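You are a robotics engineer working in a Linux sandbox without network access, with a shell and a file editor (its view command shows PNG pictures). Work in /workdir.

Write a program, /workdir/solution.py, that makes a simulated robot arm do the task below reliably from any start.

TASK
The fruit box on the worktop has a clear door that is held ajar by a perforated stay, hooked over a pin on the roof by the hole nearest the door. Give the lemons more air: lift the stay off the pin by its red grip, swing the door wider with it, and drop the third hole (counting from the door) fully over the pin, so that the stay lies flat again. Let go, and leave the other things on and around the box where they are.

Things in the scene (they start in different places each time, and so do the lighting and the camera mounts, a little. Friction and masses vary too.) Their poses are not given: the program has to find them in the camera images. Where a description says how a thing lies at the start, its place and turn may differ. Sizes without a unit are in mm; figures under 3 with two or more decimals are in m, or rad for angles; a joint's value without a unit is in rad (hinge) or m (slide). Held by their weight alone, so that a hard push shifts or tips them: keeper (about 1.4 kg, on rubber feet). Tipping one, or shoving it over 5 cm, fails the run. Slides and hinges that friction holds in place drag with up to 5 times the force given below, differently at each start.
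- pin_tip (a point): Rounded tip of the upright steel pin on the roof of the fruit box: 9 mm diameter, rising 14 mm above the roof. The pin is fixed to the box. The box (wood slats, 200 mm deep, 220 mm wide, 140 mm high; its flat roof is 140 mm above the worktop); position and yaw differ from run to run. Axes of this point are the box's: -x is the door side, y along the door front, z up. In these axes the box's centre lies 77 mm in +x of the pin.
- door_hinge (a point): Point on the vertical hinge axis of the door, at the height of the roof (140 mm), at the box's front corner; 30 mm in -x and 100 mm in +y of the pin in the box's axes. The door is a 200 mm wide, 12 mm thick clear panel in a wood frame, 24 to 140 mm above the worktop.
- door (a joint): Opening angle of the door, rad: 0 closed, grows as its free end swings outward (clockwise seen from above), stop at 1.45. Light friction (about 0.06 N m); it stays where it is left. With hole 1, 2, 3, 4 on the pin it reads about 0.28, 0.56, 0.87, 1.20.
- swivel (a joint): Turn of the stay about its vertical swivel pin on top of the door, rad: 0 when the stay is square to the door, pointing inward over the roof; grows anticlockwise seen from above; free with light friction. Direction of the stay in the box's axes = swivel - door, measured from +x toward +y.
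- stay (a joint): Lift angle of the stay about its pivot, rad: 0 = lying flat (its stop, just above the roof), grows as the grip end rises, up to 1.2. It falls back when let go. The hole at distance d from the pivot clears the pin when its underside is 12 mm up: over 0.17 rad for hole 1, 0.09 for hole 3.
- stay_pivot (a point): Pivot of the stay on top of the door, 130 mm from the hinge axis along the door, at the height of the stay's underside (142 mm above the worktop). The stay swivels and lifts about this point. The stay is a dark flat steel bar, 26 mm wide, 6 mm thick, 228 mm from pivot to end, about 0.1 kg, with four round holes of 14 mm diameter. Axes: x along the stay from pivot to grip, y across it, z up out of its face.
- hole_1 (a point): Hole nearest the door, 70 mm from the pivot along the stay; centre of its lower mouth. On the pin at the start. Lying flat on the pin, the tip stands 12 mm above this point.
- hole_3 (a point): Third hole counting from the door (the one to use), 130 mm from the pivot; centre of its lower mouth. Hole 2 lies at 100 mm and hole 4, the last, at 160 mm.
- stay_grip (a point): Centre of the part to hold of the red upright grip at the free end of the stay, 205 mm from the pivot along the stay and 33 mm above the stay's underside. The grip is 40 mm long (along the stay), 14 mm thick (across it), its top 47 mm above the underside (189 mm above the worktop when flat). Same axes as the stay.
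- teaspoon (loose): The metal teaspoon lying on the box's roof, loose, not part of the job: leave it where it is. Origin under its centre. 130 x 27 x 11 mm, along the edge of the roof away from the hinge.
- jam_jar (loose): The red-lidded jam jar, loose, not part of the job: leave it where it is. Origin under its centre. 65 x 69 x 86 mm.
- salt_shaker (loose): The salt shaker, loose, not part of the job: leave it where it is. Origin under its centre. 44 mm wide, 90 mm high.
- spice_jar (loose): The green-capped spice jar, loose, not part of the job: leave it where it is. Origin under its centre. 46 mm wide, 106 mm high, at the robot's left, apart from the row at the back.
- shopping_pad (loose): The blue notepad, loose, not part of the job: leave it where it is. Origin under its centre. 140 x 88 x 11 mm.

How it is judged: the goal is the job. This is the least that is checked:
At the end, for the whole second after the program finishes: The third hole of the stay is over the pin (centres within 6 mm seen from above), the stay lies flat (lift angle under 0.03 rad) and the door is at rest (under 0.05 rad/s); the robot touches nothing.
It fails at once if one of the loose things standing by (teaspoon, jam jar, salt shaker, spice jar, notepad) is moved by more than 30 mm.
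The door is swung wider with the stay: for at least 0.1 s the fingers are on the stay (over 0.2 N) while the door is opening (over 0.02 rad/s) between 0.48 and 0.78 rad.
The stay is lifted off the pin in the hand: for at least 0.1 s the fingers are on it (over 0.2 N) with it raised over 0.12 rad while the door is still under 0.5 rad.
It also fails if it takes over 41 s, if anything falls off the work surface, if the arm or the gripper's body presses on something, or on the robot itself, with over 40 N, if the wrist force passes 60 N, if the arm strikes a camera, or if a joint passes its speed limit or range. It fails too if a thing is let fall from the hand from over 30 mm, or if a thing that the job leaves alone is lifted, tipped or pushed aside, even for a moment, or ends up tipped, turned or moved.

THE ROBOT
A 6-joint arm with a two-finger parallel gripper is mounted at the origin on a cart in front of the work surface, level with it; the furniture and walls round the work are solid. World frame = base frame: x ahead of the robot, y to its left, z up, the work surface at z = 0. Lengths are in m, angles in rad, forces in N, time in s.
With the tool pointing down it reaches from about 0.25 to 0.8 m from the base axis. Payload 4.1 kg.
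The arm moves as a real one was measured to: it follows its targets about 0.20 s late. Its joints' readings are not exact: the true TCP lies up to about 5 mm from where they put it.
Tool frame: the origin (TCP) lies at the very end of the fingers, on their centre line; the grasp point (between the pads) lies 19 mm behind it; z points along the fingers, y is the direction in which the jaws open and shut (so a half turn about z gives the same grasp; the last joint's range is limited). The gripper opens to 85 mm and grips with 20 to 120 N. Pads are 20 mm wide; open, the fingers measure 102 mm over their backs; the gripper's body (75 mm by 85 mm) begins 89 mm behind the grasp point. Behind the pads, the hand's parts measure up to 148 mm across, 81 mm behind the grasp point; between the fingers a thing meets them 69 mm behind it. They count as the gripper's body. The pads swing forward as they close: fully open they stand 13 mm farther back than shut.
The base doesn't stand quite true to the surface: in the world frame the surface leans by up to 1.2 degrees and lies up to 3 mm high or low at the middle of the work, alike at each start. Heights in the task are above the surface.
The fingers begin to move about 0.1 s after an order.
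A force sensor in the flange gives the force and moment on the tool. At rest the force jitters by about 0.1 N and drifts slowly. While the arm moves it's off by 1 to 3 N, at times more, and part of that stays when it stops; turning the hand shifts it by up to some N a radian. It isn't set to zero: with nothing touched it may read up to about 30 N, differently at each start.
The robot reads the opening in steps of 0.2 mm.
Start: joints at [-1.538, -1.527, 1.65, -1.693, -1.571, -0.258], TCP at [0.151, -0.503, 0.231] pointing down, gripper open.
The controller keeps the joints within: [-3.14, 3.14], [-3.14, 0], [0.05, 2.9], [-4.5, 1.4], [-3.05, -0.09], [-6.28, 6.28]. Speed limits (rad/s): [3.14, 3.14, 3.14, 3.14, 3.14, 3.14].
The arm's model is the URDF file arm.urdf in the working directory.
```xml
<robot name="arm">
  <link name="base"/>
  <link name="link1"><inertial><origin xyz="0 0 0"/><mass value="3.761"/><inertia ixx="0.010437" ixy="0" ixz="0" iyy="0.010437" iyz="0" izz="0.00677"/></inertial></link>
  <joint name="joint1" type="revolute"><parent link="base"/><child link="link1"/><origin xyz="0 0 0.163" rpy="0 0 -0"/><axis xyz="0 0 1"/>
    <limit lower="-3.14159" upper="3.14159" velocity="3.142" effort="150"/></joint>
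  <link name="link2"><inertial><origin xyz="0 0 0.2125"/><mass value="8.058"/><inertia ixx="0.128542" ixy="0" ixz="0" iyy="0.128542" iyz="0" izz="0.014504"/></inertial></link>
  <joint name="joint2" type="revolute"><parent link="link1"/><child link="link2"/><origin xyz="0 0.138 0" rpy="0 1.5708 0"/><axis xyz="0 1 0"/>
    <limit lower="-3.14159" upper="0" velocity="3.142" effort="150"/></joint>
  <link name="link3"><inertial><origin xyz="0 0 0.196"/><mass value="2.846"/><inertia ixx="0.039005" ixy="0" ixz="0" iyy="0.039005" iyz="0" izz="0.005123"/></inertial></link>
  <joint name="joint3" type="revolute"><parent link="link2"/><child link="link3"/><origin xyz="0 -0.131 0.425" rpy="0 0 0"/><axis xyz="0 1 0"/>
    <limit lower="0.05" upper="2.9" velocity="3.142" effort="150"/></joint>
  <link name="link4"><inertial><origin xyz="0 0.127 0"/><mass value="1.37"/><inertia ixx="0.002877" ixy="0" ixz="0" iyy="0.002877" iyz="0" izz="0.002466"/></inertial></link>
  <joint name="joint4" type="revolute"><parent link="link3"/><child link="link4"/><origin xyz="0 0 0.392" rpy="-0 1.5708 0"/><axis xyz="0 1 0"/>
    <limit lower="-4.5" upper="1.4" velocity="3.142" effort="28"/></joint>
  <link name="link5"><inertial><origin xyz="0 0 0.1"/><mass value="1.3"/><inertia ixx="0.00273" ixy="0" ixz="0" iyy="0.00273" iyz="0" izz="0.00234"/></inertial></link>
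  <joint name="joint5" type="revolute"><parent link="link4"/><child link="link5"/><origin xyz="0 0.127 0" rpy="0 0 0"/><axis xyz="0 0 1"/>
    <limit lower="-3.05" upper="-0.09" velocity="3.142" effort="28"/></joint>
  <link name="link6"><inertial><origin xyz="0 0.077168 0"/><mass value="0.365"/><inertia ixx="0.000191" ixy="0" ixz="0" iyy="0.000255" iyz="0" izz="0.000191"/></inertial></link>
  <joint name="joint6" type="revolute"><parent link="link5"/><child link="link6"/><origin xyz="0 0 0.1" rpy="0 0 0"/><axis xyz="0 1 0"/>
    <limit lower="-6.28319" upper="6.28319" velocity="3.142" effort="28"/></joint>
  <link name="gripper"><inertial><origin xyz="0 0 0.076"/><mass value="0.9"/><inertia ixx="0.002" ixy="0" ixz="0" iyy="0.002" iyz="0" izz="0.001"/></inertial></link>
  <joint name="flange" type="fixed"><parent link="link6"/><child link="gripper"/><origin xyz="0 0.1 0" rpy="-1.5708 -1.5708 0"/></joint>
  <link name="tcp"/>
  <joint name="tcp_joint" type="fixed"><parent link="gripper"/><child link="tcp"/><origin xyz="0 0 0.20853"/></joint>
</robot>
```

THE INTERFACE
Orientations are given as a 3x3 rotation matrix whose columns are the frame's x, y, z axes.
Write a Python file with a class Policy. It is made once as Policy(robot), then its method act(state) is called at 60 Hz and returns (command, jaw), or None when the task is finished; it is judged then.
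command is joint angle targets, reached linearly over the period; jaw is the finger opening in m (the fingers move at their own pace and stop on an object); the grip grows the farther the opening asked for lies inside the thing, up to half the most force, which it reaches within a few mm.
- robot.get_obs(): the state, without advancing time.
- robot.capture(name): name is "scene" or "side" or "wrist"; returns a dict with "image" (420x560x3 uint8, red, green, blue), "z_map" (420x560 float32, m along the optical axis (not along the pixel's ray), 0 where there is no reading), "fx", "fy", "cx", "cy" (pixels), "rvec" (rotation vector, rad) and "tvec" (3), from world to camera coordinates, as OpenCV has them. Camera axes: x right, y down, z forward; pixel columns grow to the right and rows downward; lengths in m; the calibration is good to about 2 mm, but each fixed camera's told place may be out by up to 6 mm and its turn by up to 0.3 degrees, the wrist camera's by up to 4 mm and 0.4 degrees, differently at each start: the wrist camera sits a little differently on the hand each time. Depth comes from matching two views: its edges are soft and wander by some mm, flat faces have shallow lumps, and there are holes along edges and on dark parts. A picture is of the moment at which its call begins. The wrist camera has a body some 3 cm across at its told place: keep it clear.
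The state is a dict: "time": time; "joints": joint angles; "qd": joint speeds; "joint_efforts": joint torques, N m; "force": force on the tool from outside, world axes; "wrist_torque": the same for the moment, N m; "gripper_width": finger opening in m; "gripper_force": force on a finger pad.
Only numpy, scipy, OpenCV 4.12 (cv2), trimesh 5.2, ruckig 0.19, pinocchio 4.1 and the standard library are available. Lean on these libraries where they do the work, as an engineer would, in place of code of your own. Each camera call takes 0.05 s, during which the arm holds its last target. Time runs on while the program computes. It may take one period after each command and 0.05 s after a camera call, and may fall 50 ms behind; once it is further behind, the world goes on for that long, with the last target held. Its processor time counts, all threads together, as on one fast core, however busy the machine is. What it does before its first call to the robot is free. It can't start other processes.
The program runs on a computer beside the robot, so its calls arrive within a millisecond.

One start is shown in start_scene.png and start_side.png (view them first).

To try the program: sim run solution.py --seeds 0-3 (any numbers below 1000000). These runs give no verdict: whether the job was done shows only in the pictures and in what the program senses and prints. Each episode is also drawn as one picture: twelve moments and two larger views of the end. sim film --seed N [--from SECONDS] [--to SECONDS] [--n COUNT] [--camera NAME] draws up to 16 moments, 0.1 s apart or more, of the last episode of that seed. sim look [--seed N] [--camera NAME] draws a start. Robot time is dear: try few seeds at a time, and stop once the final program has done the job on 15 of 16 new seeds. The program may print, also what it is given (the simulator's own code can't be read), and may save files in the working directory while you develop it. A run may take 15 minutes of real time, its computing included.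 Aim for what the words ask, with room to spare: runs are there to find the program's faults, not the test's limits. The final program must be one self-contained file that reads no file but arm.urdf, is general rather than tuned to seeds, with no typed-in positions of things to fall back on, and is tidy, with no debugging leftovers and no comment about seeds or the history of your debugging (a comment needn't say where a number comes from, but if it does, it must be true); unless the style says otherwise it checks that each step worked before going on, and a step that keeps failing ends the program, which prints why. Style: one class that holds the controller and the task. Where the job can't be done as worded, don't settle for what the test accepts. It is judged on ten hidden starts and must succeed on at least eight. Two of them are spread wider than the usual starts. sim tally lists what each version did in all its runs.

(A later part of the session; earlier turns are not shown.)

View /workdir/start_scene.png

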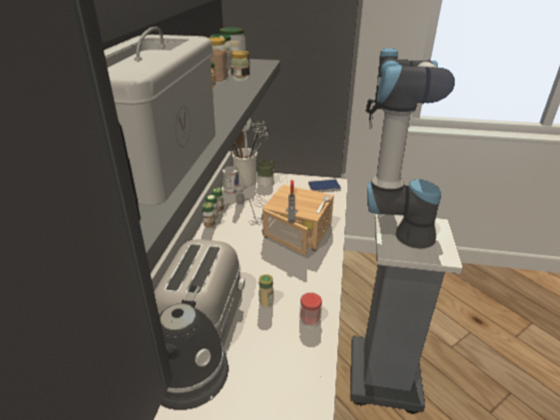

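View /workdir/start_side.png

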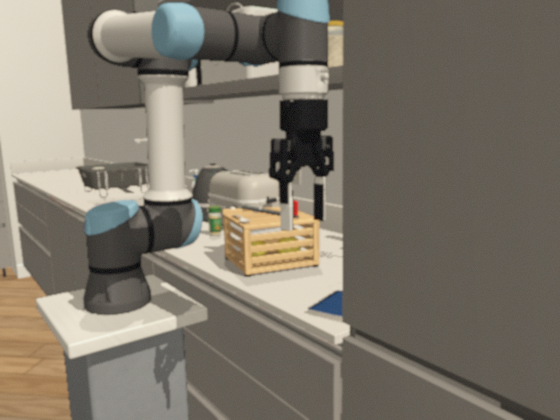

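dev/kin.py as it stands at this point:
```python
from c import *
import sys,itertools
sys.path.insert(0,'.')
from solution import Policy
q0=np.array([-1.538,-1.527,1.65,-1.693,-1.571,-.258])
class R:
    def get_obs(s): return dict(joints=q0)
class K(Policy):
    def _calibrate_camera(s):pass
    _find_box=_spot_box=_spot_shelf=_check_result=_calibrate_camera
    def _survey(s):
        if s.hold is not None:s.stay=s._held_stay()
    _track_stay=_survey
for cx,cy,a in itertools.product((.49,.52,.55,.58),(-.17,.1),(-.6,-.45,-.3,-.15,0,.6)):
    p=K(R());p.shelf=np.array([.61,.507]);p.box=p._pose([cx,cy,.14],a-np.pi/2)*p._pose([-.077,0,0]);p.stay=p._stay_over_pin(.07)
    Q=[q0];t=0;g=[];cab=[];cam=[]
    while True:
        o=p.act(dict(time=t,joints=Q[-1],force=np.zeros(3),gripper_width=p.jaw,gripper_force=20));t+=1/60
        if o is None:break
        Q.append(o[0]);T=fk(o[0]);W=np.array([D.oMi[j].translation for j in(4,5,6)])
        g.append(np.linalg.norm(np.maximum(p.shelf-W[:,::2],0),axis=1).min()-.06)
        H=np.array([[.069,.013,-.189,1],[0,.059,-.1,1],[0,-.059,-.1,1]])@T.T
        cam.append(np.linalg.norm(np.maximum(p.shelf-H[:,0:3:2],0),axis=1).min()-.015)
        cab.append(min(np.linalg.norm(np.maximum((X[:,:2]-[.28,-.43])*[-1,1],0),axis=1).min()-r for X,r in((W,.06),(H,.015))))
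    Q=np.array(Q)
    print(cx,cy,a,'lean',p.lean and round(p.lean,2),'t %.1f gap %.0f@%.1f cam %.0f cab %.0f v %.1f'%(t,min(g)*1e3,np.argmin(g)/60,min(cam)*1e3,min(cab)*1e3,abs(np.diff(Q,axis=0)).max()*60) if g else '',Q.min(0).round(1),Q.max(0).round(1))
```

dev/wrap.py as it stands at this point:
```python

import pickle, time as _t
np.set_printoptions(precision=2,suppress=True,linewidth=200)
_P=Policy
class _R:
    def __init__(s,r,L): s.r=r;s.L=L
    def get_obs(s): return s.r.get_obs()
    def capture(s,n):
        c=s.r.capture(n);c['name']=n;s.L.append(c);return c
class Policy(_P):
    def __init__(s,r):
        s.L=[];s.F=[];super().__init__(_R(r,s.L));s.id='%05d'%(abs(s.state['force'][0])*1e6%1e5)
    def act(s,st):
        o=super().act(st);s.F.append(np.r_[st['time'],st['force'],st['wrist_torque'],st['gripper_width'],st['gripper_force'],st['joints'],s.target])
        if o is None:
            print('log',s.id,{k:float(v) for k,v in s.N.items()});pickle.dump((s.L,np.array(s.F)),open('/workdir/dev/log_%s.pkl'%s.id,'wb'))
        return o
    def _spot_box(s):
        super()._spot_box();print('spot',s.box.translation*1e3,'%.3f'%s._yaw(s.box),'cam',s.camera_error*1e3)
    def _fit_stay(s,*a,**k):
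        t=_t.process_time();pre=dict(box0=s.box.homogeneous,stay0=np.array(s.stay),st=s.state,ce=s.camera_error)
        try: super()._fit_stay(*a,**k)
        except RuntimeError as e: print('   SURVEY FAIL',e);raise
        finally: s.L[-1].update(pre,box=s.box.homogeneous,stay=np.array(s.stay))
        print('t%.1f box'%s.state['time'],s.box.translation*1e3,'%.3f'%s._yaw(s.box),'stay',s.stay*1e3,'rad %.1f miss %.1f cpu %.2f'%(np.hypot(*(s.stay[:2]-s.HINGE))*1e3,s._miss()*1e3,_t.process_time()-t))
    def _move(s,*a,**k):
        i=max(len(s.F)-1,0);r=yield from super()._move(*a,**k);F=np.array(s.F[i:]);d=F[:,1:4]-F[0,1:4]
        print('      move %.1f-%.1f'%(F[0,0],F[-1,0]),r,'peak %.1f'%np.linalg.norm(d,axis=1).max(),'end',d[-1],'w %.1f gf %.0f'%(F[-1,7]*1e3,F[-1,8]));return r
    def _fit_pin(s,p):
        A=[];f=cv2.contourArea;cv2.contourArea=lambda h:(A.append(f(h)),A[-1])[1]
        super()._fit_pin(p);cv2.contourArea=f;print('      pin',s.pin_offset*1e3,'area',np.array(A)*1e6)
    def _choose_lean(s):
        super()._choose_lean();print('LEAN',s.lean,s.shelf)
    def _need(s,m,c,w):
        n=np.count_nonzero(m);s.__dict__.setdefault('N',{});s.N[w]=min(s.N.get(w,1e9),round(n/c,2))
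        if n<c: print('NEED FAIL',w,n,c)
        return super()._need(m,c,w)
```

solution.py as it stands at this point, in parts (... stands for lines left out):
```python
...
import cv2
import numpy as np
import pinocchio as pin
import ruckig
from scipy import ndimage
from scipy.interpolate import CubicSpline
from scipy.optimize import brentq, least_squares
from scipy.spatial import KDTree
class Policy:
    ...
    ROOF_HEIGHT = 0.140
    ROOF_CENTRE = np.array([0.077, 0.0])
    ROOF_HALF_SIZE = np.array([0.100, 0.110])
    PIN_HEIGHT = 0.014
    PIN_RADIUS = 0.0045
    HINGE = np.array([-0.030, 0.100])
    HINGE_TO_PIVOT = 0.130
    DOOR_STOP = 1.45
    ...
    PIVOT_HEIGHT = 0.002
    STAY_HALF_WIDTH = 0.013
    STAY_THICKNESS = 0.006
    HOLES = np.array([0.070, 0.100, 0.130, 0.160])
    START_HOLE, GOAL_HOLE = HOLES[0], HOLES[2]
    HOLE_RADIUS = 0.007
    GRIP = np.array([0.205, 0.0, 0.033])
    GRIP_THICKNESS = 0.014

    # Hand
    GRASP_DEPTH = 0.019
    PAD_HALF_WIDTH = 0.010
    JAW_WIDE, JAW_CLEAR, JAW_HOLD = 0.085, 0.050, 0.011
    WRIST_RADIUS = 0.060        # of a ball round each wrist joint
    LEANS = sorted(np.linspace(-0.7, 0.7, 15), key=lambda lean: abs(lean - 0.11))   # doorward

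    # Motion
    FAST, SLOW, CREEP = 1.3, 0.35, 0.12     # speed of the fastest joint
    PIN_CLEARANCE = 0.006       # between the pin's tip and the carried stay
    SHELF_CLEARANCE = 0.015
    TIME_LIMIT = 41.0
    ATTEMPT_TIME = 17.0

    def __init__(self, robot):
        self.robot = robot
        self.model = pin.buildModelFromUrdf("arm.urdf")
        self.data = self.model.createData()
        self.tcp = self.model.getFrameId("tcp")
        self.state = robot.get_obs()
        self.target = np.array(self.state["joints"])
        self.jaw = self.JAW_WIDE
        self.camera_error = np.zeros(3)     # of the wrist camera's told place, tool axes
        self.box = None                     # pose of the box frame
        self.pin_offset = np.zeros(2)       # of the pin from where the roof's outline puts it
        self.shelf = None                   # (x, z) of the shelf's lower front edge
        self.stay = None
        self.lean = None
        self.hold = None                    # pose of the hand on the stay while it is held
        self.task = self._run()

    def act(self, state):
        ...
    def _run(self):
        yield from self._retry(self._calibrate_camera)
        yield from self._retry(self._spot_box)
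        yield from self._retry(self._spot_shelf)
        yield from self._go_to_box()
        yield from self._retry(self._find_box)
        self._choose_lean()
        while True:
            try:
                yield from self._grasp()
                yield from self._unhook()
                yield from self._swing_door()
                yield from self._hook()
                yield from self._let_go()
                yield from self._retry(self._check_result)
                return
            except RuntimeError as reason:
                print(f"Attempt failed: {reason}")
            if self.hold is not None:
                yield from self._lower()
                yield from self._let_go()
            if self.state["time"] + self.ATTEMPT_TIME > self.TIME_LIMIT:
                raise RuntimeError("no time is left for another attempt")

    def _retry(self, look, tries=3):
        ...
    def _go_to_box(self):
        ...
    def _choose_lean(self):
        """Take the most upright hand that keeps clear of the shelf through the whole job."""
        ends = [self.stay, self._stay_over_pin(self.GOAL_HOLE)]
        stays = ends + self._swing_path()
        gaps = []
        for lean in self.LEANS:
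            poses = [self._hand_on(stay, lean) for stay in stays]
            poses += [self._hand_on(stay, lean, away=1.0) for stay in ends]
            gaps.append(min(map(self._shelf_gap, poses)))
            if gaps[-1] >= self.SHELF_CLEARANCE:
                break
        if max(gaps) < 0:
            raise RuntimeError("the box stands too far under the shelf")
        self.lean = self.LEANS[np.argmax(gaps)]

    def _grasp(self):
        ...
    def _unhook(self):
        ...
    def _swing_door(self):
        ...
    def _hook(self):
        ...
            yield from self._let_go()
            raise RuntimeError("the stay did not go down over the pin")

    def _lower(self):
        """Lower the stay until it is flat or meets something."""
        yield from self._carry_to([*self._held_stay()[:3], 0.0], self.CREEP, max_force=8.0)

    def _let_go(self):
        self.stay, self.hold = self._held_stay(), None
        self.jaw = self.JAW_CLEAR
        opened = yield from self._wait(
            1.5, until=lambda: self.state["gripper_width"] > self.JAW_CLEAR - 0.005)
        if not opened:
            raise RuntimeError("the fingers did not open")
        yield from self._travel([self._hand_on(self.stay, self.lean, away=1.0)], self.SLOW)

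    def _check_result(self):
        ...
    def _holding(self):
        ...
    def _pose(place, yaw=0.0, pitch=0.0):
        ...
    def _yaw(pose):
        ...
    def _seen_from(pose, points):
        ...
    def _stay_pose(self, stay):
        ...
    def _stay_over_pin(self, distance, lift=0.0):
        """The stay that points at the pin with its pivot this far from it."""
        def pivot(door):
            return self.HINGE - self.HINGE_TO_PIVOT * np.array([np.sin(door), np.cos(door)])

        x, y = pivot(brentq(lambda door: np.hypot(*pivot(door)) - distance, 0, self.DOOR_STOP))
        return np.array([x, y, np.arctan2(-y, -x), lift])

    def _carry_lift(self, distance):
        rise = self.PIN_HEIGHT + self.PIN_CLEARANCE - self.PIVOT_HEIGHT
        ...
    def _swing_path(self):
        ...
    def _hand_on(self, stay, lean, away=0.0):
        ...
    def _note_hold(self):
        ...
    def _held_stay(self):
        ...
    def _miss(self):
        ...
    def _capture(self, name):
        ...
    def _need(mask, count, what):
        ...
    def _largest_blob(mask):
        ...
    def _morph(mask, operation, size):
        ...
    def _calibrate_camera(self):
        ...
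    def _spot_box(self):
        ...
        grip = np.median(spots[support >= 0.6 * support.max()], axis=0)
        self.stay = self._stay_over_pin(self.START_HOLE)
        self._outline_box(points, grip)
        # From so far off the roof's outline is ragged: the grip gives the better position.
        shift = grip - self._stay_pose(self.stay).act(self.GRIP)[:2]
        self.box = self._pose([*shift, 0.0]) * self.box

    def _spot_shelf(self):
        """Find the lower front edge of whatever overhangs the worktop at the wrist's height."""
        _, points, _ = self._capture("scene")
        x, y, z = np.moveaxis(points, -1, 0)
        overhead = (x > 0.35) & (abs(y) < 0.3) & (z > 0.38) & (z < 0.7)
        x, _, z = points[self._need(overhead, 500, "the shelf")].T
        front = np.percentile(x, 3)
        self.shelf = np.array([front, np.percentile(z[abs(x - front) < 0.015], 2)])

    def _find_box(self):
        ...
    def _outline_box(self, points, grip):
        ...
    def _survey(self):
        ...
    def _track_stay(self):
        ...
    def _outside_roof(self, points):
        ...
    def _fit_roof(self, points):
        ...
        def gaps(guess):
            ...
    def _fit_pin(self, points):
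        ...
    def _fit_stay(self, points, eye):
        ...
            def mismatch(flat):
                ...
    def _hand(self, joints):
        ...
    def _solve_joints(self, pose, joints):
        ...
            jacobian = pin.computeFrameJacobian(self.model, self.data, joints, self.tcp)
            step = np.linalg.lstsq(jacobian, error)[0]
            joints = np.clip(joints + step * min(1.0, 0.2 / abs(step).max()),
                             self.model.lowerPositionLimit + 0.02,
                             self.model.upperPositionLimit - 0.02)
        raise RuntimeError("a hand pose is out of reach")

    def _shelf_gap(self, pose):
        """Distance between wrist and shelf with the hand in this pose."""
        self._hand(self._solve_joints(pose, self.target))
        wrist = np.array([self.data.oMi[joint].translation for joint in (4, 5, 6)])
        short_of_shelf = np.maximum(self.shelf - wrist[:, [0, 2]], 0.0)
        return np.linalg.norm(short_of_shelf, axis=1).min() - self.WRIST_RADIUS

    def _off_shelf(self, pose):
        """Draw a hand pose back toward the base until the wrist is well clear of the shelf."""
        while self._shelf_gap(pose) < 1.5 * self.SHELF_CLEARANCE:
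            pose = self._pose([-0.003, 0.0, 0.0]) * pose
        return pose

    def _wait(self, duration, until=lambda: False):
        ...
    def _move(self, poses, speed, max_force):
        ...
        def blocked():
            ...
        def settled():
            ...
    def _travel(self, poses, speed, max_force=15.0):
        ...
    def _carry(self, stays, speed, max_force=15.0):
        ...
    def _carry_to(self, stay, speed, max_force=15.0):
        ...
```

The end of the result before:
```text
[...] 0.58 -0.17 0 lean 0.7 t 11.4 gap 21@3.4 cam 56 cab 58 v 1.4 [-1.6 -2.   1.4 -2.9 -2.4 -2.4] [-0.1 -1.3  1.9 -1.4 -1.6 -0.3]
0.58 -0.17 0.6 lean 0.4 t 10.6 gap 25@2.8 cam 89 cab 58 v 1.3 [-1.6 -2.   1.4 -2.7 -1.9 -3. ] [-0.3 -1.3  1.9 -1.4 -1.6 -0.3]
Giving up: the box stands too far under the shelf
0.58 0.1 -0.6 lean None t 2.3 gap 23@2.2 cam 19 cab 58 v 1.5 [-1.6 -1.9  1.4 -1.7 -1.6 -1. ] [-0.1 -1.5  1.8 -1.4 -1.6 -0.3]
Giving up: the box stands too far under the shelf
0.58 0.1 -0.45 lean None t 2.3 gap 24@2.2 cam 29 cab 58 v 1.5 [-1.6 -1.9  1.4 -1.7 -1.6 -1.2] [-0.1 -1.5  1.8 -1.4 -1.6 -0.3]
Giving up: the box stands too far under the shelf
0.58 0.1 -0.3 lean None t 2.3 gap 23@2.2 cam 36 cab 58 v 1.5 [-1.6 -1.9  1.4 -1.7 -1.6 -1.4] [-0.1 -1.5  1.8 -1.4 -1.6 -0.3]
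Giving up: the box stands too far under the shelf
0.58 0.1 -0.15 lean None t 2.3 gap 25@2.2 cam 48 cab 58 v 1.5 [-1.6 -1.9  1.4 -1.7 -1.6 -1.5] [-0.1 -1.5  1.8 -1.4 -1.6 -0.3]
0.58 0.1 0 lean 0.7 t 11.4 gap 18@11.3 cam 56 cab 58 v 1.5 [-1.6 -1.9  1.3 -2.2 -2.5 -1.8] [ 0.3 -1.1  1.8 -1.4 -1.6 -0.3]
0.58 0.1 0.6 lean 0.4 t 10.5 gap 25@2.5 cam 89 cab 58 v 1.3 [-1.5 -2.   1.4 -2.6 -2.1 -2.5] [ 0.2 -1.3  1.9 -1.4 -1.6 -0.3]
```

```bash
cd /workdir; cat > dev/ed5.py <<'E'
s=open('solution.py').read()
def rep(a,b):
    global s
    assert s.count(a)==1,(a,s.count(a));s=s.replace(a,b)
def between(a,b,new):
    global s
    i=s.index(a);j=s.index(b,i);s=s[:i]+new+s[j:]
s=s.replace('_spot_shelf','_spot_furniture').replace('SHELF_CLEARANCE = 0.015','WRIST_CLEARANCE = 0.015     # from the shelf and the tall cabinet').replace('SHELF_CLEARANCE','WRIST_CLEARANCE')
rep('''        self.stay = None
''','''        self.cabinet = None                 # y of the tall cabinet's side
        self.stay = None
''')
between('        """Take the most upright','        self.lean = self.LEANS','''        """Take the most upright hand that keeps clear of the furniture through the whole job."""
        stays = [self.stay, *self._swing_path()[::2], self._stay_over_pin(self.GOAL_HOLE)]
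        gaps = []
        for lean in self.LEANS:
            poses = [self._hand_on(stay, lean) for stay in stays]
            poses.append(self._hand_on(self.stay, lean, away=1.0))
            gaps.append(min(min(self._wrist_gaps(pose)) for pose in poses))
            if gaps[-1] >= self.WRIST_CLEARANCE:
                break
        if max(gaps) < 0:
            raise RuntimeError("the shelf and cabinet leave the wrist no room over the box")
''')
rep('''        yield from self._travel([self._hand_on(self.stay, self.lean, away=1.0)], self.SLOW)
''','''        for away in (1.0, 0.7, 0.4):
            pose = self._hand_on(self.stay, self.lean, away)
            if min(self._wrist_gaps(pose)) >= self.WRIST_CLEARANCE:
                yield from self._travel([pose], self.SLOW)
                return
        yield from self._wait(0.3)
''')
rep('''    def _let_go(self):
''','''    def _let_go(self):
        """Open the fingers and back away as far as the furniture allows."""
''')
rep('''Find the lower front edge of whatever overhangs the worktop at the wrist's height.''',"Find the side of the tall cabinet and the lower front edge of the shelf.")
rep('''        overhead = (x > 0.35) & (abs(y) < 0.3) & (z > 0.38) & (z < 0.7)
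        x, _, z = points[self._need(overhead, 500, "the shelf")].T
''','''        at_wrist_height = (x > 0.35) & (z > 0.38) & (z < 0.7)
        self.cabinet = np.median(y[self._need(at_wrist_height & (y < -0.3), 500, "the cabinet")])
        x, _, z = points[self._need(at_wrist_height & (abs(y) < 0.3), 500, "the shelf")].T
''')
rep('''    def _shelf_gap(self, pose):
        """Distance between wrist and shelf with''','''    def _wrist_gaps(self, pose):
        """Distances from the wrist to the shelf and to the cabinet with''')
rep('''        short_of_shelf = np.maximum(self.shelf - wrist[:, [0, 2]], 0.0)
        return np.linalg.norm(short_of_shelf, axis=1).min() - self.WRIST_RADIUS
''','''        to_shelf = np.linalg.norm(np.maximum(self.shelf - wrist[:, [0, 2]], 0.0), axis=1)
        return np.min([to_shelf, wrist[:, 1] - self.cabinet], axis=1) - self.WRIST_RADIUS
''')
rep('self._shelf_gap(pose) <','self._wrist_gaps(pose)[0] <')
open('solution.py','w').write(s)
E
python3 dev/ed5.py; sed -i 's/_spot_shelf/_spot_furniture/; s/p.shelf=np/p.cabinet=-.44;p.shelf=np/; s/(.49,.52,.55,.58),(-.17,.1)/(.52,.55),(-.17,-.03,.1)/' dev/kin.py; sed -i "s/s.lean,s.shelf/s.lean,s.shelf*1e3,s.cabinet/" dev/wrap.py; python3 dev/kin.py | cut -c1-75
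cat solution.py dev/wrap.py > dev_run.py; sim run dev_run.py --seeds 100
```

```text
0.52 -0.17 -0.6 lean 0.6 t 10.5 gap 12@3.2 cam 31 cab 58 v 1.4 [-1.6 -1.9  
0.52 -0.17 -0.45 lean 0.6 t 10.6 gap 16@10.5 cam 37 cab 58 v 1.4 [-1.6 -1.9
0.52 -0.17 -0.3 lean 0.5 t 10.2 gap 15@10.1 cam 45 cab 58 v 1.4 [-1.6 -1.9 
0.52 -0.17 -0.15 lean 0.3 t 9.8 gap 16@7.8 cam 53 cab 58 v 1.4 [-1.6 -1.9  
0.52 -0.17 0 lean 0.2 t 9.8 gap 16@4.0 cam 62 cab 58 v 1.3 [-1.6 -2.   1.4 
0.52 -0.17 0.6 lean 0.2 t 10.0 gap 25@4.9 cam 89 cab 58 v 1.3 [-1.6 -2.   1
0.52 -0.03 -0.6 lean -0.3 t 9.9 gap 18@5.6 cam 31 cab 58 v 1.5 [-1.6 -1.9  
0.52 -0.03 -0.45 lean 0.6 t 10.5 gap 16@10.5 cam 37 cab 58 v 1.5 [-1.6 -1.9
0.52 -0.03 -0.3 lean 0.5 t 10.2 gap 15@10.1 cam 45 cab 58 v 1.4 [-1.6 -1.9 
0.52 -0.03 -0.15 lean 0.3 t 9.7 gap 16@7.7 cam 53 cab 58 v 1.4 [-1.6 -1.9  
0.52 -0.03 0 lean 0.2 t 9.8 gap 16@3.8 cam 62 cab 58 v 1.4 [-1.6 -1.9  1.5 
0.52 -0.03 0.6 lean 0.2 t 10.0 gap 25@4.7 cam 89 cab 58 v 1.3 [-1.6 -2.   1
0.52 0.1 -0.6 lean -0.3 t 10.5 gap 18@5.9 cam 31 cab 58 v 1.5 [-1.6 -1.9  1
0.52 0.1 -0.45 lean -0.6 t 10.6 gap 15@6.0 cam 37 cab 58 v 1.5 [-1.6 -1.9  
0.52 0.1 -0.3 lean 0.5 t 10.3 gap 15@10.2 cam 45 cab 58 v 1.5 [-1.6 -1.9  1
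0.52 0.1 -0.15 lean 0.3 t 9.8 gap 16@7.6 cam 53 cab 58 v 1.5 [-1.6 -1.9  1.
0.52 0.1 0 lean 0.2 t 9.7 gap 16@3.8 cam 62 cab 58 v 1.5 [-1.6 -1.9  1.4 -2
0.52 0.1 0.6 lean 0.2 t 9.9 gap 25@4.5 cam 89 cab 58 v 1.3 [-1.5 -2.   1.4 
0.55 -0.17 -0.6 lean 0.7 t 10.6 gap 2@8.2 cam 19 cab 58 v 1.4 [-1.6 -1.9  1
0.55 -0.17 -0.45 lean 0.7 t 11.0 gap 20@8.6 cam 29 cab 58 v 1.4 [-1.6 -1.9 
0.55 -0.17 -0.3 lean 0.6 t 10.6 gap 16@10.5 cam 36 cab 58 v 1.4 [-1.6 -1.9 
0.55 -0.17 -0.15 lean 0.6 t 10.8 gap 17@10.7 cam 48 cab 58 v 1.4 [-1.6 -1.9
0.55 -0.17 0 lean 0.5 t 10.6 gap 17@10.5 cam 56 cab 58 v 1.4 [-1.6 -2.   1.
0.55 -0.17 0.6 lean 0.3 t 10.3 gap 24@5.1 cam 89 cab 58 v 1.3 [-1.6 -2.   1
0.55 -0.03 -0.6 lean -0.7 t 10.4 gap 16@5.8 cam 19 cab 15 v 1.5 [-1.6 -1.9 
0.55 -0.03 -0.45 lean 0.6 t 10.5 gap 4@7.8 cam 29 cab 58 v 1.5 [-1.6 -1.9  
0.55 -0.03 -0.3 lean 0.6 t 10.7 gap 16@10.6 cam 36 cab 58 v 1.4 [-1.6 -1.9 
0.55 -0.03 -0.15 lean 0.6 t 10.7 gap 17@10.6 cam 48 cab 58 v 1.4 [-1.6 -1.9
0.55 -0.03 0 lean 0.5 t 10.4 gap 17@10.3 cam 56 cab 58 v 1.4 [-1.6 -1.9  1.
0.55 -0.03 0.6 lean 0.3 t 10.4 gap 24@4.8 cam 89 cab 58 v 1.3 [-1.6 -2.   1
0.55 0.1 -0.6 lean -0.7 t 11.2 gap 16@6.1 cam 19 cab 58 v 1.5 [-1.6 -1.9  1
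Giving up: the shelf and cabinet leave the wrist no room over the box
0.55 0.1 -0.45 lean None t 2.3 gap 24@2.2 cam 29 cab 58 v 1.5 [-1.6 -1.9  1
0.55 0.1 -0.3 lean 0.5 t 10.0 gap 6@7.7 cam 36 cab 58 v 1.5 [-1.6 -1.9  1.3
0.55 0.1 -0.15 lean 0.6 t 10.8 gap 17@10.7 cam 48 cab 58 v 1.5 [-1.6 -1.9  
0.55 0.1 0 lean 0.5 t 10.4 gap 17@10.3 cam 56 cab 58 v 1.5 [-1.6 -1.9  1.4 
0.55 0.1 0.6 lean 0.3 t 10.2 gap 24@4.6 cam 89 cab 58 v 1.3 [-1.5 -2.   1.4
seed 100: ran (17.4 s, 0.33 s of it while the program computed)
  peaks (forces smoothed over 0.04 s; joint_speed as a share of its limit): {'wrist_N': 2.48, 'joint_speed': 0.42}
  printed:
    spot [575.79 -59.73 148.06] -2.016 cam [-1.83  0.2   0.  ]
          move 0.0-2.7 True peak 5.0 end [-0.37  3.05  0.28] w 85.0 gf 0
          pin [0. 0.] area []
    t2.7 box [588.79 -64.02 140.05] -2.073 stay [-66.69 -24.23 353.82  -1.46] rad 129.5 miss 59.0 cpu 0.02
    LEAN 0.7 [607.96 512.73] -0.44334997106983953
          move 2.7-4.7 True peak 3.2 end [-0.01  0.1  -1.16] w 50.0 gf 0
          pin [1.42 0.36] area [49.65]
    t4.7 box [588.25 -64.58 139.82] -2.074 stay [-66.32 -25.03 361.9   -1.4 ] rad 130.2 miss 59.1 cpu 0.05
          move 4.7-6.1 True peak 1.7 end [0.67 0.59 0.17] w 50.0 gf 0
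    t6.7 box [588.25 -64.58 139.82] -2.074 stay [-66.37 -24.96 362.7    0.49] rad 130.1 miss 59.1 cpu 0.06
          move 6.7-8.4 True peak 3.3 end [ 0.02 -1.36 -2.64] w 12.0 gf 47
    t8.4 box [588.25 -64.58 139.82] -2.074 stay [-66.73 -24.88 360.29 241.75] rad 130.2 miss 58.8 cpu 0.04
          move 8.4-11.4 True peak 4.6 end [-1.2  -2.58  2.18] w 12.0 gf 47
          pin [1.42 0.36] area []
    t11.4 box [589.27 -65.14 140.12] -2.078 stay [-128.64   14.19 -117.14  137.36] rad 130.7 miss 1.1 cpu 0.04
          move 11.4-12.1 True peak 1.2 end [-0.16  0.62 -0.11] w 12.0 gf 47
          pin [1.42 0.36] area []
    t12.1 box [589.27 -65.3  140.17] -2.078 stay [-129.27   15.3  -122.06  136.81] rad 130.5 miss 0.6 cpu 0.05
          move 12.1-14.5 True peak 1.8 end [0.48 0.78 0.51] w 12.0 gf 47
          pin [ 1.11 -0.24] area [51.]
    t14.6 box [588.8  -64.72 140.16] -2.075 stay [-128.89   16.42 -125.1     1.52] rad 129.5 miss 0.2 cpu 0.05
          move 15.0-16.0 True peak 1.4 end [ 0.33 -0.35 -0.69] w 50.0 gf 0
          pin [ 1.34 -0.12] area [51.09]
    t16.0 box [588.8  -64.78 140.12] -2.076 stay [-129.27   16.27 -124.96   -1.64] rad 129.9 miss 0.3 cpu 0.04
    Done: hole 3 is 0.3 mm off the pin, lift -0.002 rad
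    log 38254 {'the finger pads': 5.0, 'the red grip': 8.5, 'the box': 8.75, "the box's roof": 3.08, 'the cabinet': 12.73, 'the shelf': 6.82, "the roof's edges": 3.77, "the roof's outline": 1.38, 'the stay': 6.55, "the stay's outline": 1.13}
seed 100 drawn, picture: /workdir/pics/film_25_100.png
1 run
```

View /workdir/pics/film_25_100.png

```bash
cd /workdir; cat solution.py dev/wrap.py > dev_fault.py; echo "    LEANS=[-0.7]" >> dev_fault.py; sim run dev_fault.py --seeds 0
```

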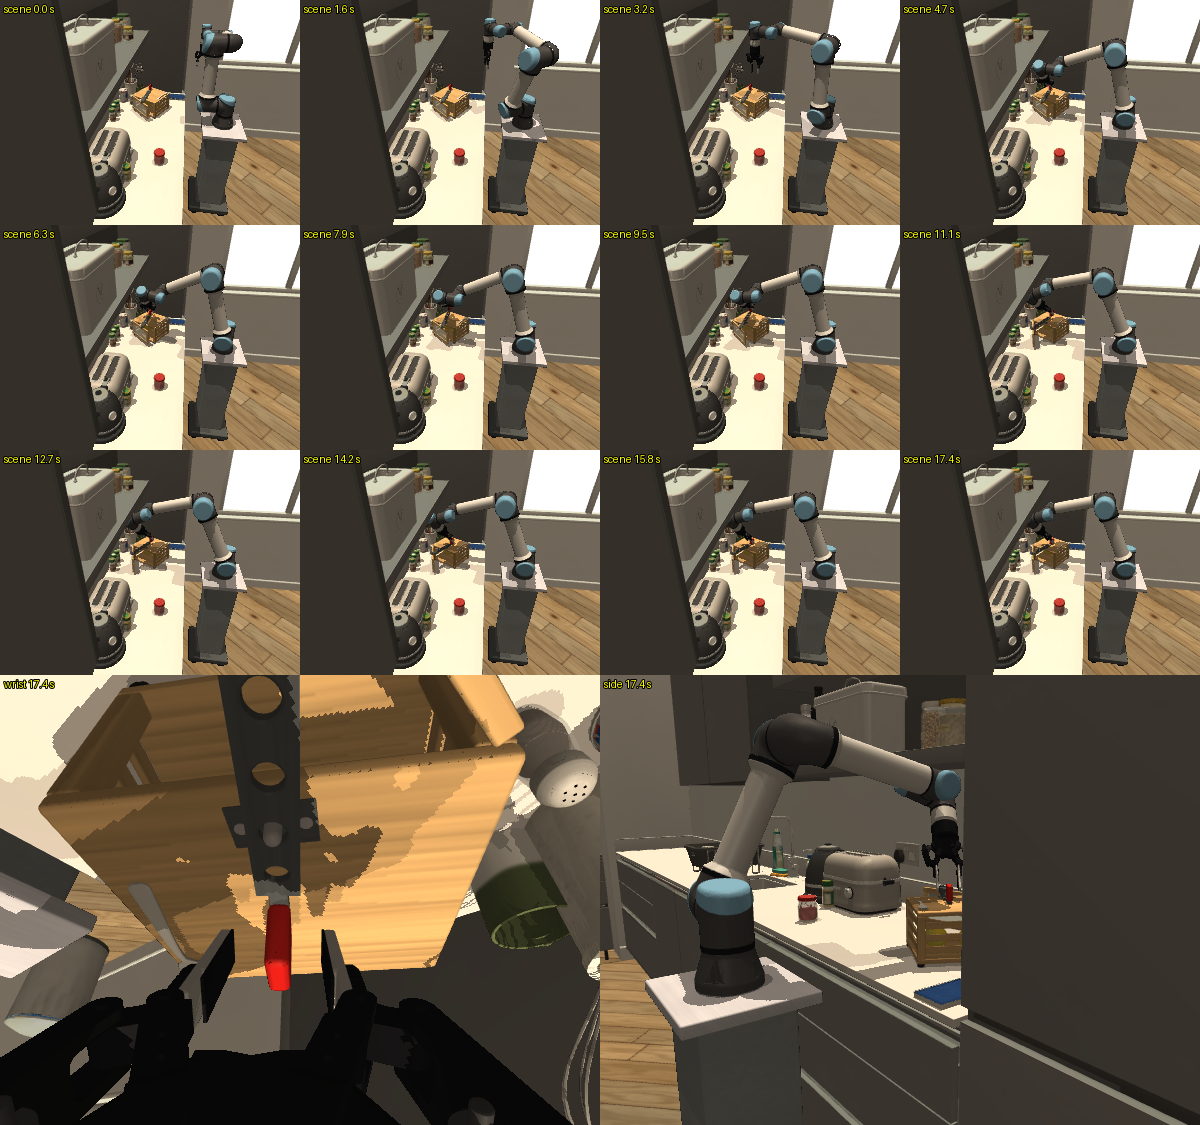

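```text
seed 0: ran (4.3 s)
  peaks (forces smoothed over 0.04 s; joint_speed as a share of its limit): {'wrist_N': 1.76, 'joint_speed': 0.42}
  printed:
    spot [451.93  95.25 140.85] -1.373 cam [-1.62  1.6   0.  ]
          move 0.0-2.9 True peak 10.3 end [-2.45 -9.52 -0.09] w 85.0 gf 0
          pin [0. 0.] area [22.61]
    t2.9 box [463.58  83.28 138.68] -1.387 stay [-65.76 -25.11 367.58  -1.73] rad 130.1 miss 59.6 cpu 0.02
    Giving up: the shelf and cabinet leave the wrist no room over the box
    log 26860 {'the finger pads': 4.85, 'the red grip': 10.0, 'the box': 6.72, "the box's roof": 3.34, 'the cabinet': 13.21, 'the shelf': 7.42, "the roof's edges": 3.42, "the roof's outline": 1.79, 'the stay': 6.49, "the stay's outline": 1.13}
seed 0 drawn, picture: /workdir/pics/film_26_0.png
1 run
```

```bash
cd /workdir; sim run dev_fault.py --seeds 1
```

```text
seed 1: ran (30.97 s)
  peaks (forces smoothed over 0.04 s; joint_speed as a share of its limit): {'wrist_N': 5.62, 'joint_speed': 0.41}
  printed:
    spot [468.21  63.78 135.22] -1.677 cam [-1.18 -1.97  0.  ]
          move 0.0-2.8 True peak 8.6 end [-2.76  5.3  -0.05] w 85.0 gf 0
          pin [0. 0.] area [21.7]
    t2.8 box [458.33  54.85 139.56] -1.654 stay [-64.3  -25.44 371.39  -1.91] rad 130.0 miss 60.9 cpu 0.02
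    LEAN -0.7 [616.29 503.18] -0.44484202706940135
          move 2.8-4.8 True peak 3.6 end [-0.49 -2.    1.94] w 50.0 gf 0
          pin [-1.   -0.67] area [33.73]
    t4.8 box [459.6   52.39 141.68] -1.654 stay [-64.15 -24.67 370.    -2.39] rad 129.3 miss 61.3 cpu 0.02
          move 4.8-6.2 True peak 1.9 end [ 0.1  -0.54 -0.37] w 50.0 gf 0
    t6.8 box [459.6   52.39 141.68] -1.654 stay [-64.68 -24.5  366.62  -5.43] rad 129.2 miss 60.8 cpu 0.02
          move 6.7-8.2 True peak 4.9 end [-0.71  3.9  -2.8 ] w 12.0 gf 46
    t8.2 box [459.6   52.39 141.68] -1.654 stay [-64.47 -24.67 368.86 250.97] rad 129.3 miss 61.0 cpu 0.02
          move 8.2-10.4 True peak 6.3 end [ 0.35 -4.55  2.12] w 12.0 gf 46
          pin [-1.   -0.67] area []
    t10.4 box [458.51  54.75 140.81] -1.654 stay [-125.99   16.88 -121.09  144.42] rad 127.0 miss 3.3 cpu 0.02
          move 10.4-11.4 True peak 2.0 end [ 1.21 -1.1  -0.73] w 12.0 gf 46
          pin [-1.   -0.67] area []
    t11.4 box [458.62  56.6  140.95] -1.652 stay [-126.37   16.69 -125.28  132.26] rad 127.4 miss 2.7 cpu 0.02
          move 11.4-12.4 True peak 2.0 end [ 0.35 -1.2  -1.  ] w 12.0 gf 46
          pin [-1.   -0.67] area []
    t12.4 box [459.04  58.78 141.02] -1.652 stay [-125.97   16.48 -125.68  132.11] rad 127.2 miss 3.0 cpu 0.02
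          move 12.4-13.4 True peak 0.8 end [-0.17  0.16 -0.2 ] w 12.0 gf 46
          pin [-1.   -0.67] area []
    t13.4 box [459.05  61.39 141.17] -1.649 stay [-125.64   17.57 -132.67  131.5 ] rad 126.3 miss 3.2 cpu 0.02
          move 13.4-14.4 True peak 0.8 end [-0.27  0.04 -0.26] w 12.0 gf 46
    Attempt failed: the third hole could not be centred over the pin
          move 14.4-16.4 True peak 1.5 end [ 0.12 -0.45  1.01] w 12.0 gf 46
          move 16.8-17.9 True peak 2.5 end [ 0.69  1.22 -0.77] w 50.0 gf 0
          move 17.9-18.0 True peak 0.3 end [-0.01 -0.21  0.17] w 50.0 gf 0
          pin [-1.   -0.67] area [29.62]
    t18.0 box [458.43  57.05 141.22] -1.637 stay [-126.95   17.28 -134.43   -1.68] rad 127.4 miss 1.9 cpu 0.02
          move 18.0-19.2 True peak 2.7 end [-0.28 -1.7   0.29] w 50.0 gf 0
    t19.8 box [458.43  57.05 141.22] -1.637 stay [-126.75   16.85 -132.3    -4.48] rad 127.6 miss 2.1 cpu 0.02
          move 19.8-21.0 True peak 3.2 end [ 0.24  2.54 -1.93] w 12.0 gf 46
    t21.1 box [458.43  57.05 141.22] -1.637 stay [-127.06   17.16 -134.76  135.11] rad 127.6 miss 1.8 cpu 0.02
          move 21.0-22.2 True peak 3.4 end [ 0.65 -2.8   1.  ] w 12.0 gf 46
          pin [-1.   -0.67] area []
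    t22.2 box [457.91  58.31 140.77] -1.637 stay [-126.92   17.04 -123.24  141.16] rad 127.6 miss 2.4 cpu 0.02
          move 22.2-23.1 True peak 2.2 end [ 1.39 -1.14 -0.77] w 12.0 gf 46
          pin [-1.   -0.67] area []
    t23.1 box [457.7   59.79 140.96] -1.635 stay [-126.51   17.53 -128.25  132.32] rad 126.9 miss 2.6 cpu 0.02
          move 23.1-24.1 True peak 1.3 end [ 0.23 -0.62 -1.09] w 12.0 gf 46
          pin [-1.   -0.67] area []
    t24.2 box [457.47  62.05 140.96] -1.626 stay [-126.58   17.72 -133.69  135.1 ] rad 126.9 miss 2.3 cpu 0.02
          move 24.1-25.2 True peak 0.8 end [-0.41 -0.07  0.14] w 12.0 gf 46
          pin [-1.   -0.67] area []
    t25.2 box [456.7   64.16 141.02] -1.616 stay [-126.54   17.97 -132.56  135.51] rad 126.7 miss 2.4 cpu 0.02
          move 25.2-26.2 True peak 0.6 end [ 0.17  0.08 -0.09] w 12.0 gf 46
    Attempt failed: the third hole could not be centred over the pin
          move 26.2-28.2 True peak 1.4 end [-0.44 -0.4   1.06] w 12.0 gf 46
          move 28.5-29.6 True peak 2.0 end [ 0.01  0.63 -0.76] w 50.0 gf 0
    Giving up: no time is left for another attempt
    log 47142 {'the finger pads': 6.05, 'the red grip': 6.0, 'the box': 5.9, "the box's roof": 3.43, 'the cabinet': 13.73, 'the shelf': 6.86, "the roof's edges": 3.46, "the roof's outline": 1.7, 'the stay': 6.74, "the stay's outline": 1.12}
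seed 1 drawn, picture: /workdir/pics/film_27_1.png
1 run
```

```bash
cd /workdir; cat > dev/ed6.py <<'E'
s=open('solution.py').read()
def rep(a,b):
    global s
    assert s.count(a)==1,(a,s.count(a));s=s.replace(a,b)
rep('np.linspace(-0.7, 0.7, 15)','np.linspace(-0.4, 0.7, 12)')
rep('''        """The stay that points at the pin with its pivot this far from it."""
        def pivot(door):
            return self.HINGE - self.HINGE_TO_PIVOT * np''','''        """The stay that points at the pin with its pivot this far from it.

        The pivot keeps its measured distance from the hinge, so that a measuring error
        does not make the hand drag the box.
        """
        arm = self.HINGE_TO_PIVOT if self.stay is None else np.hypot(*(self.stay[:2] - self.HINGE))

        def pivot(door):
            return self.HINGE - arm * np''')
open('solution.py','w').write(s)
E
python3 dev/ed6.py; cat solution.py dev/wrap.py > dev_run.py; cp dev_run.py dev_fault.py; echo "    LEANS=[-0.4]" >> dev_fault.py; sim run dev_fault.py --seeds 1; sim run dev_run.py --seeds 106
```

```text
seed 1: ran (16.22 s)
  peaks (forces smoothed over 0.04 s; joint_speed as a share of its limit): {'wrist_N': 2.89, 'joint_speed': 0.41}
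  printed:
    spot [468.21  63.78 135.22] -1.677 cam [-1.18 -1.97  0.  ]
          move 0.0-2.8 True peak 8.6 end [-2.76  5.3  -0.05] w 85.0 gf 0
          pin [0. 0.] area [21.7]
    t2.8 box [458.33  54.85 139.56] -1.654 stay [-64.3  -25.44 371.39  -1.91] rad 130.0 miss 60.9 cpu 0.02
    LEAN -0.4 [616.29 503.18] -0.44484202706940135
          move 2.8-4.7 True peak 3.2 end [-0.8  -1.2   1.28] w 50.0 gf 0
          pin [0. 0.] area [30.18]
    t4.8 box [458.82  53.14 141.13] -1.651 stay [-64.39 -24.67 368.39  -1.42] rad 129.3 miss 61.0 cpu 0.02
          move 4.7-6.0 True peak 1.7 end [-0.22 -0.74  0.06] w 50.0 gf 0
    t6.6 box [458.82  53.14 141.13] -1.651 stay [-64.67 -24.64 367.79  -4.48] rad 129.4 miss 60.8 cpu 0.02
          move 6.6-8.0 True peak 4.5 end [-0.58  2.93 -3.03] w 12.0 gf 44
    t8.1 box [458.82  53.14 141.13] -1.651 stay [-64.73 -24.93 368.03 248.49] rad 129.7 miss 60.6 cpu 0.02
          move 8.0-10.4 True peak 5.3 end [-0.01 -3.81  1.92] w 12.0 gf 44
          pin [0. 0.] area [21.92]
    t10.4 box [459.17  54.25 140.14] -1.653 stay [-127.12   14.36 -115.71  146.25] rad 129.5 miss 2.1 cpu 0.02
          move 10.4-11.4 True peak 0.9 end [ 0.63 -0.17  0.33] w 12.0 gf 44
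          pin [0. 0.] area [9.59]
    t11.4 box [459.05  54.24 140.12] -1.655 stay [-128.73   16.86 -128.32  138.11] rad 129.1 miss 0.3 cpu 0.02
          move 11.4-13.3 True peak 1.8 end [-0.25  0.06  0.76] w 12.0 gf 44
          pin [0. 0.] area [25.58]
    t13.3 box [458.94  53.74 140.5 ] -1.651 stay [-129.24   18.08 -135.16   -1.19] rad 128.7 miss 0.7 cpu 0.02
          move 13.7-14.8 True peak 1.8 end [-0.02  0.55 -0.63] w 50.0 gf 0
          pin [0. 0.] area [27.01]
    t14.9 box [459.03  53.58 140.8 ] -1.651 stay [-129.09   17.27 -131.4    -2.16] rad 129.1 miss 0.3 cpu 0.02
    Done: hole 3 is 0.3 mm off the pin, lift -0.002 rad
    log 47142 {'the finger pads': 6.05, 'the red grip': 6.0, 'the box': 5.9, "the box's roof": 3.43, 'the cabinet': 13.73, 'the shelf': 6.86, "the roof's edges": 3.46, "the roof's outline": 1.73, 'the stay': 6.74, "the stay's outline": 1.12}
seed 1 drawn, picture: /workdir/pics/film_28_1.png
1 run
seed 106: ran (17.55 s, 0.22 s of it while the program computed)
  peaks (forces smoothed over 0.04 s; joint_speed as a share of its limit): {'wrist_N': 3.25, 'joint_speed': 0.41}
  printed:
    spot [468.   -27.31 145.6 ] -1.713 cam [0.96 0.89 0.  ]
          move 0.0-2.8 True peak 4.8 end [-0.87 -4.43 -0.29] w 85.0 gf 0
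          pin [0. 0.] area [24.69]
    t2.9 box [451.78 -35.1  140.75] -1.611 stay [-65.5  -24.74 355.06  -1.86] rad 129.7 miss 60.0 cpu 0.02
    LEAN 0.09999999999999998 [613.05 508.66] -0.4421852299932143
          move 2.8-4.5 True peak 2.8 end [1.3  0.69 1.14] w 50.0 gf 0
          pin [1.17 0.62] area [38.64]
    t4.6 box [451.98 -37.1  140.92] -1.606 stay [-66.88 -25.08 353.9   -3.02] rad 130.4 miss 58.6 cpu 0.03
          move 4.5-5.8 True peak 1.4 end [-0.14  0.21  0.11] w 50.0 gf 0
    t6.4 box [451.98 -37.1  140.92] -1.606 stay [-66.59 -24.92 355.68  -1.47] rad 130.2 miss 58.9 cpu 0.04
          move 6.4-8.0 True peak 3.6 end [-0.3   1.68 -3.  ] w 12.0 gf 42
    t8.1 box [451.98 -37.1  140.92] -1.606 stay [-66.75 -25.43 358.02 239.37] rad 130.7 miss 58.6 cpu 0.04
          move 8.0-10.5 True peak 4.8 end [-0.67 -3.95  1.95] w 12.0 gf 42
          pin [0.69 0.14] area [41.67]
    t10.6 box [452.28 -35.61 140.26] -1.614 stay [-126.84   14.51 -114.95  144.53] rad 129.2 miss 2.3 cpu 0.04
          move 10.5-11.6 True peak 2.0 end [ 0.78 -1.63  0.41] w 12.0 gf 42
          pin [ 0.91 -0.27] area [42.65]
    t11.6 box [451.87 -35.89 140.23] -1.615 stay [-129.27   15.67 -112.48  138.78] rad 130.3 miss 1.1 cpu 0.04
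          move 11.6-12.4 True peak 2.0 end [ 0.97  1.3  -0.45] w 12.0 gf 42
          pin [ 0.88 -0.32] area [41.5]
    t12.5 box [451.77 -36.   140.23] -1.614 stay [-129.09   15.79 -118.04  137.41] rad 130.0 miss 0.5 cpu 0.04
          move 12.4-14.6 True peak 1.5 end [-0.75 -0.4   0.3 ] w 12.0 gf 43
          pin [ 0.96 -0.21] area [39.66]
    t14.6 box [451.94 -36.42 140.57] -1.612 stay [-129.44   16.3  -123.58   -0.27] rad 130.0 miss 0.5 cpu 0.03
          move 14.9-16.1 True peak 2.0 end [ 0.33 -0.03 -0.85] w 50.0 gf 0
          pin [0.93 0.36] area [40.63]
    t16.1 box [452.27 -36.38 140.4 ] -1.615 stay [-129.6    16.4  -129.55   -2.48] rad 130.0 miss 0.8 cpu 0.04
    Done: hole 3 is 0.8 mm off the pin, lift -0.002 rad
    log 21315 {'the finger pads': 4.85, 'the red grip': 7.5, 'the box': 5.9, "the box's roof": 3.42, 'the cabinet': 12.93, 'the shelf': 6.82, "the roof's edges": 3.41, "the roof's outline": 1.68, 'the stay': 6.52, "the stay's outline": 1.12}
seed 106 drawn, picture: /workdir/pics/film_29_106.png
1 run
```

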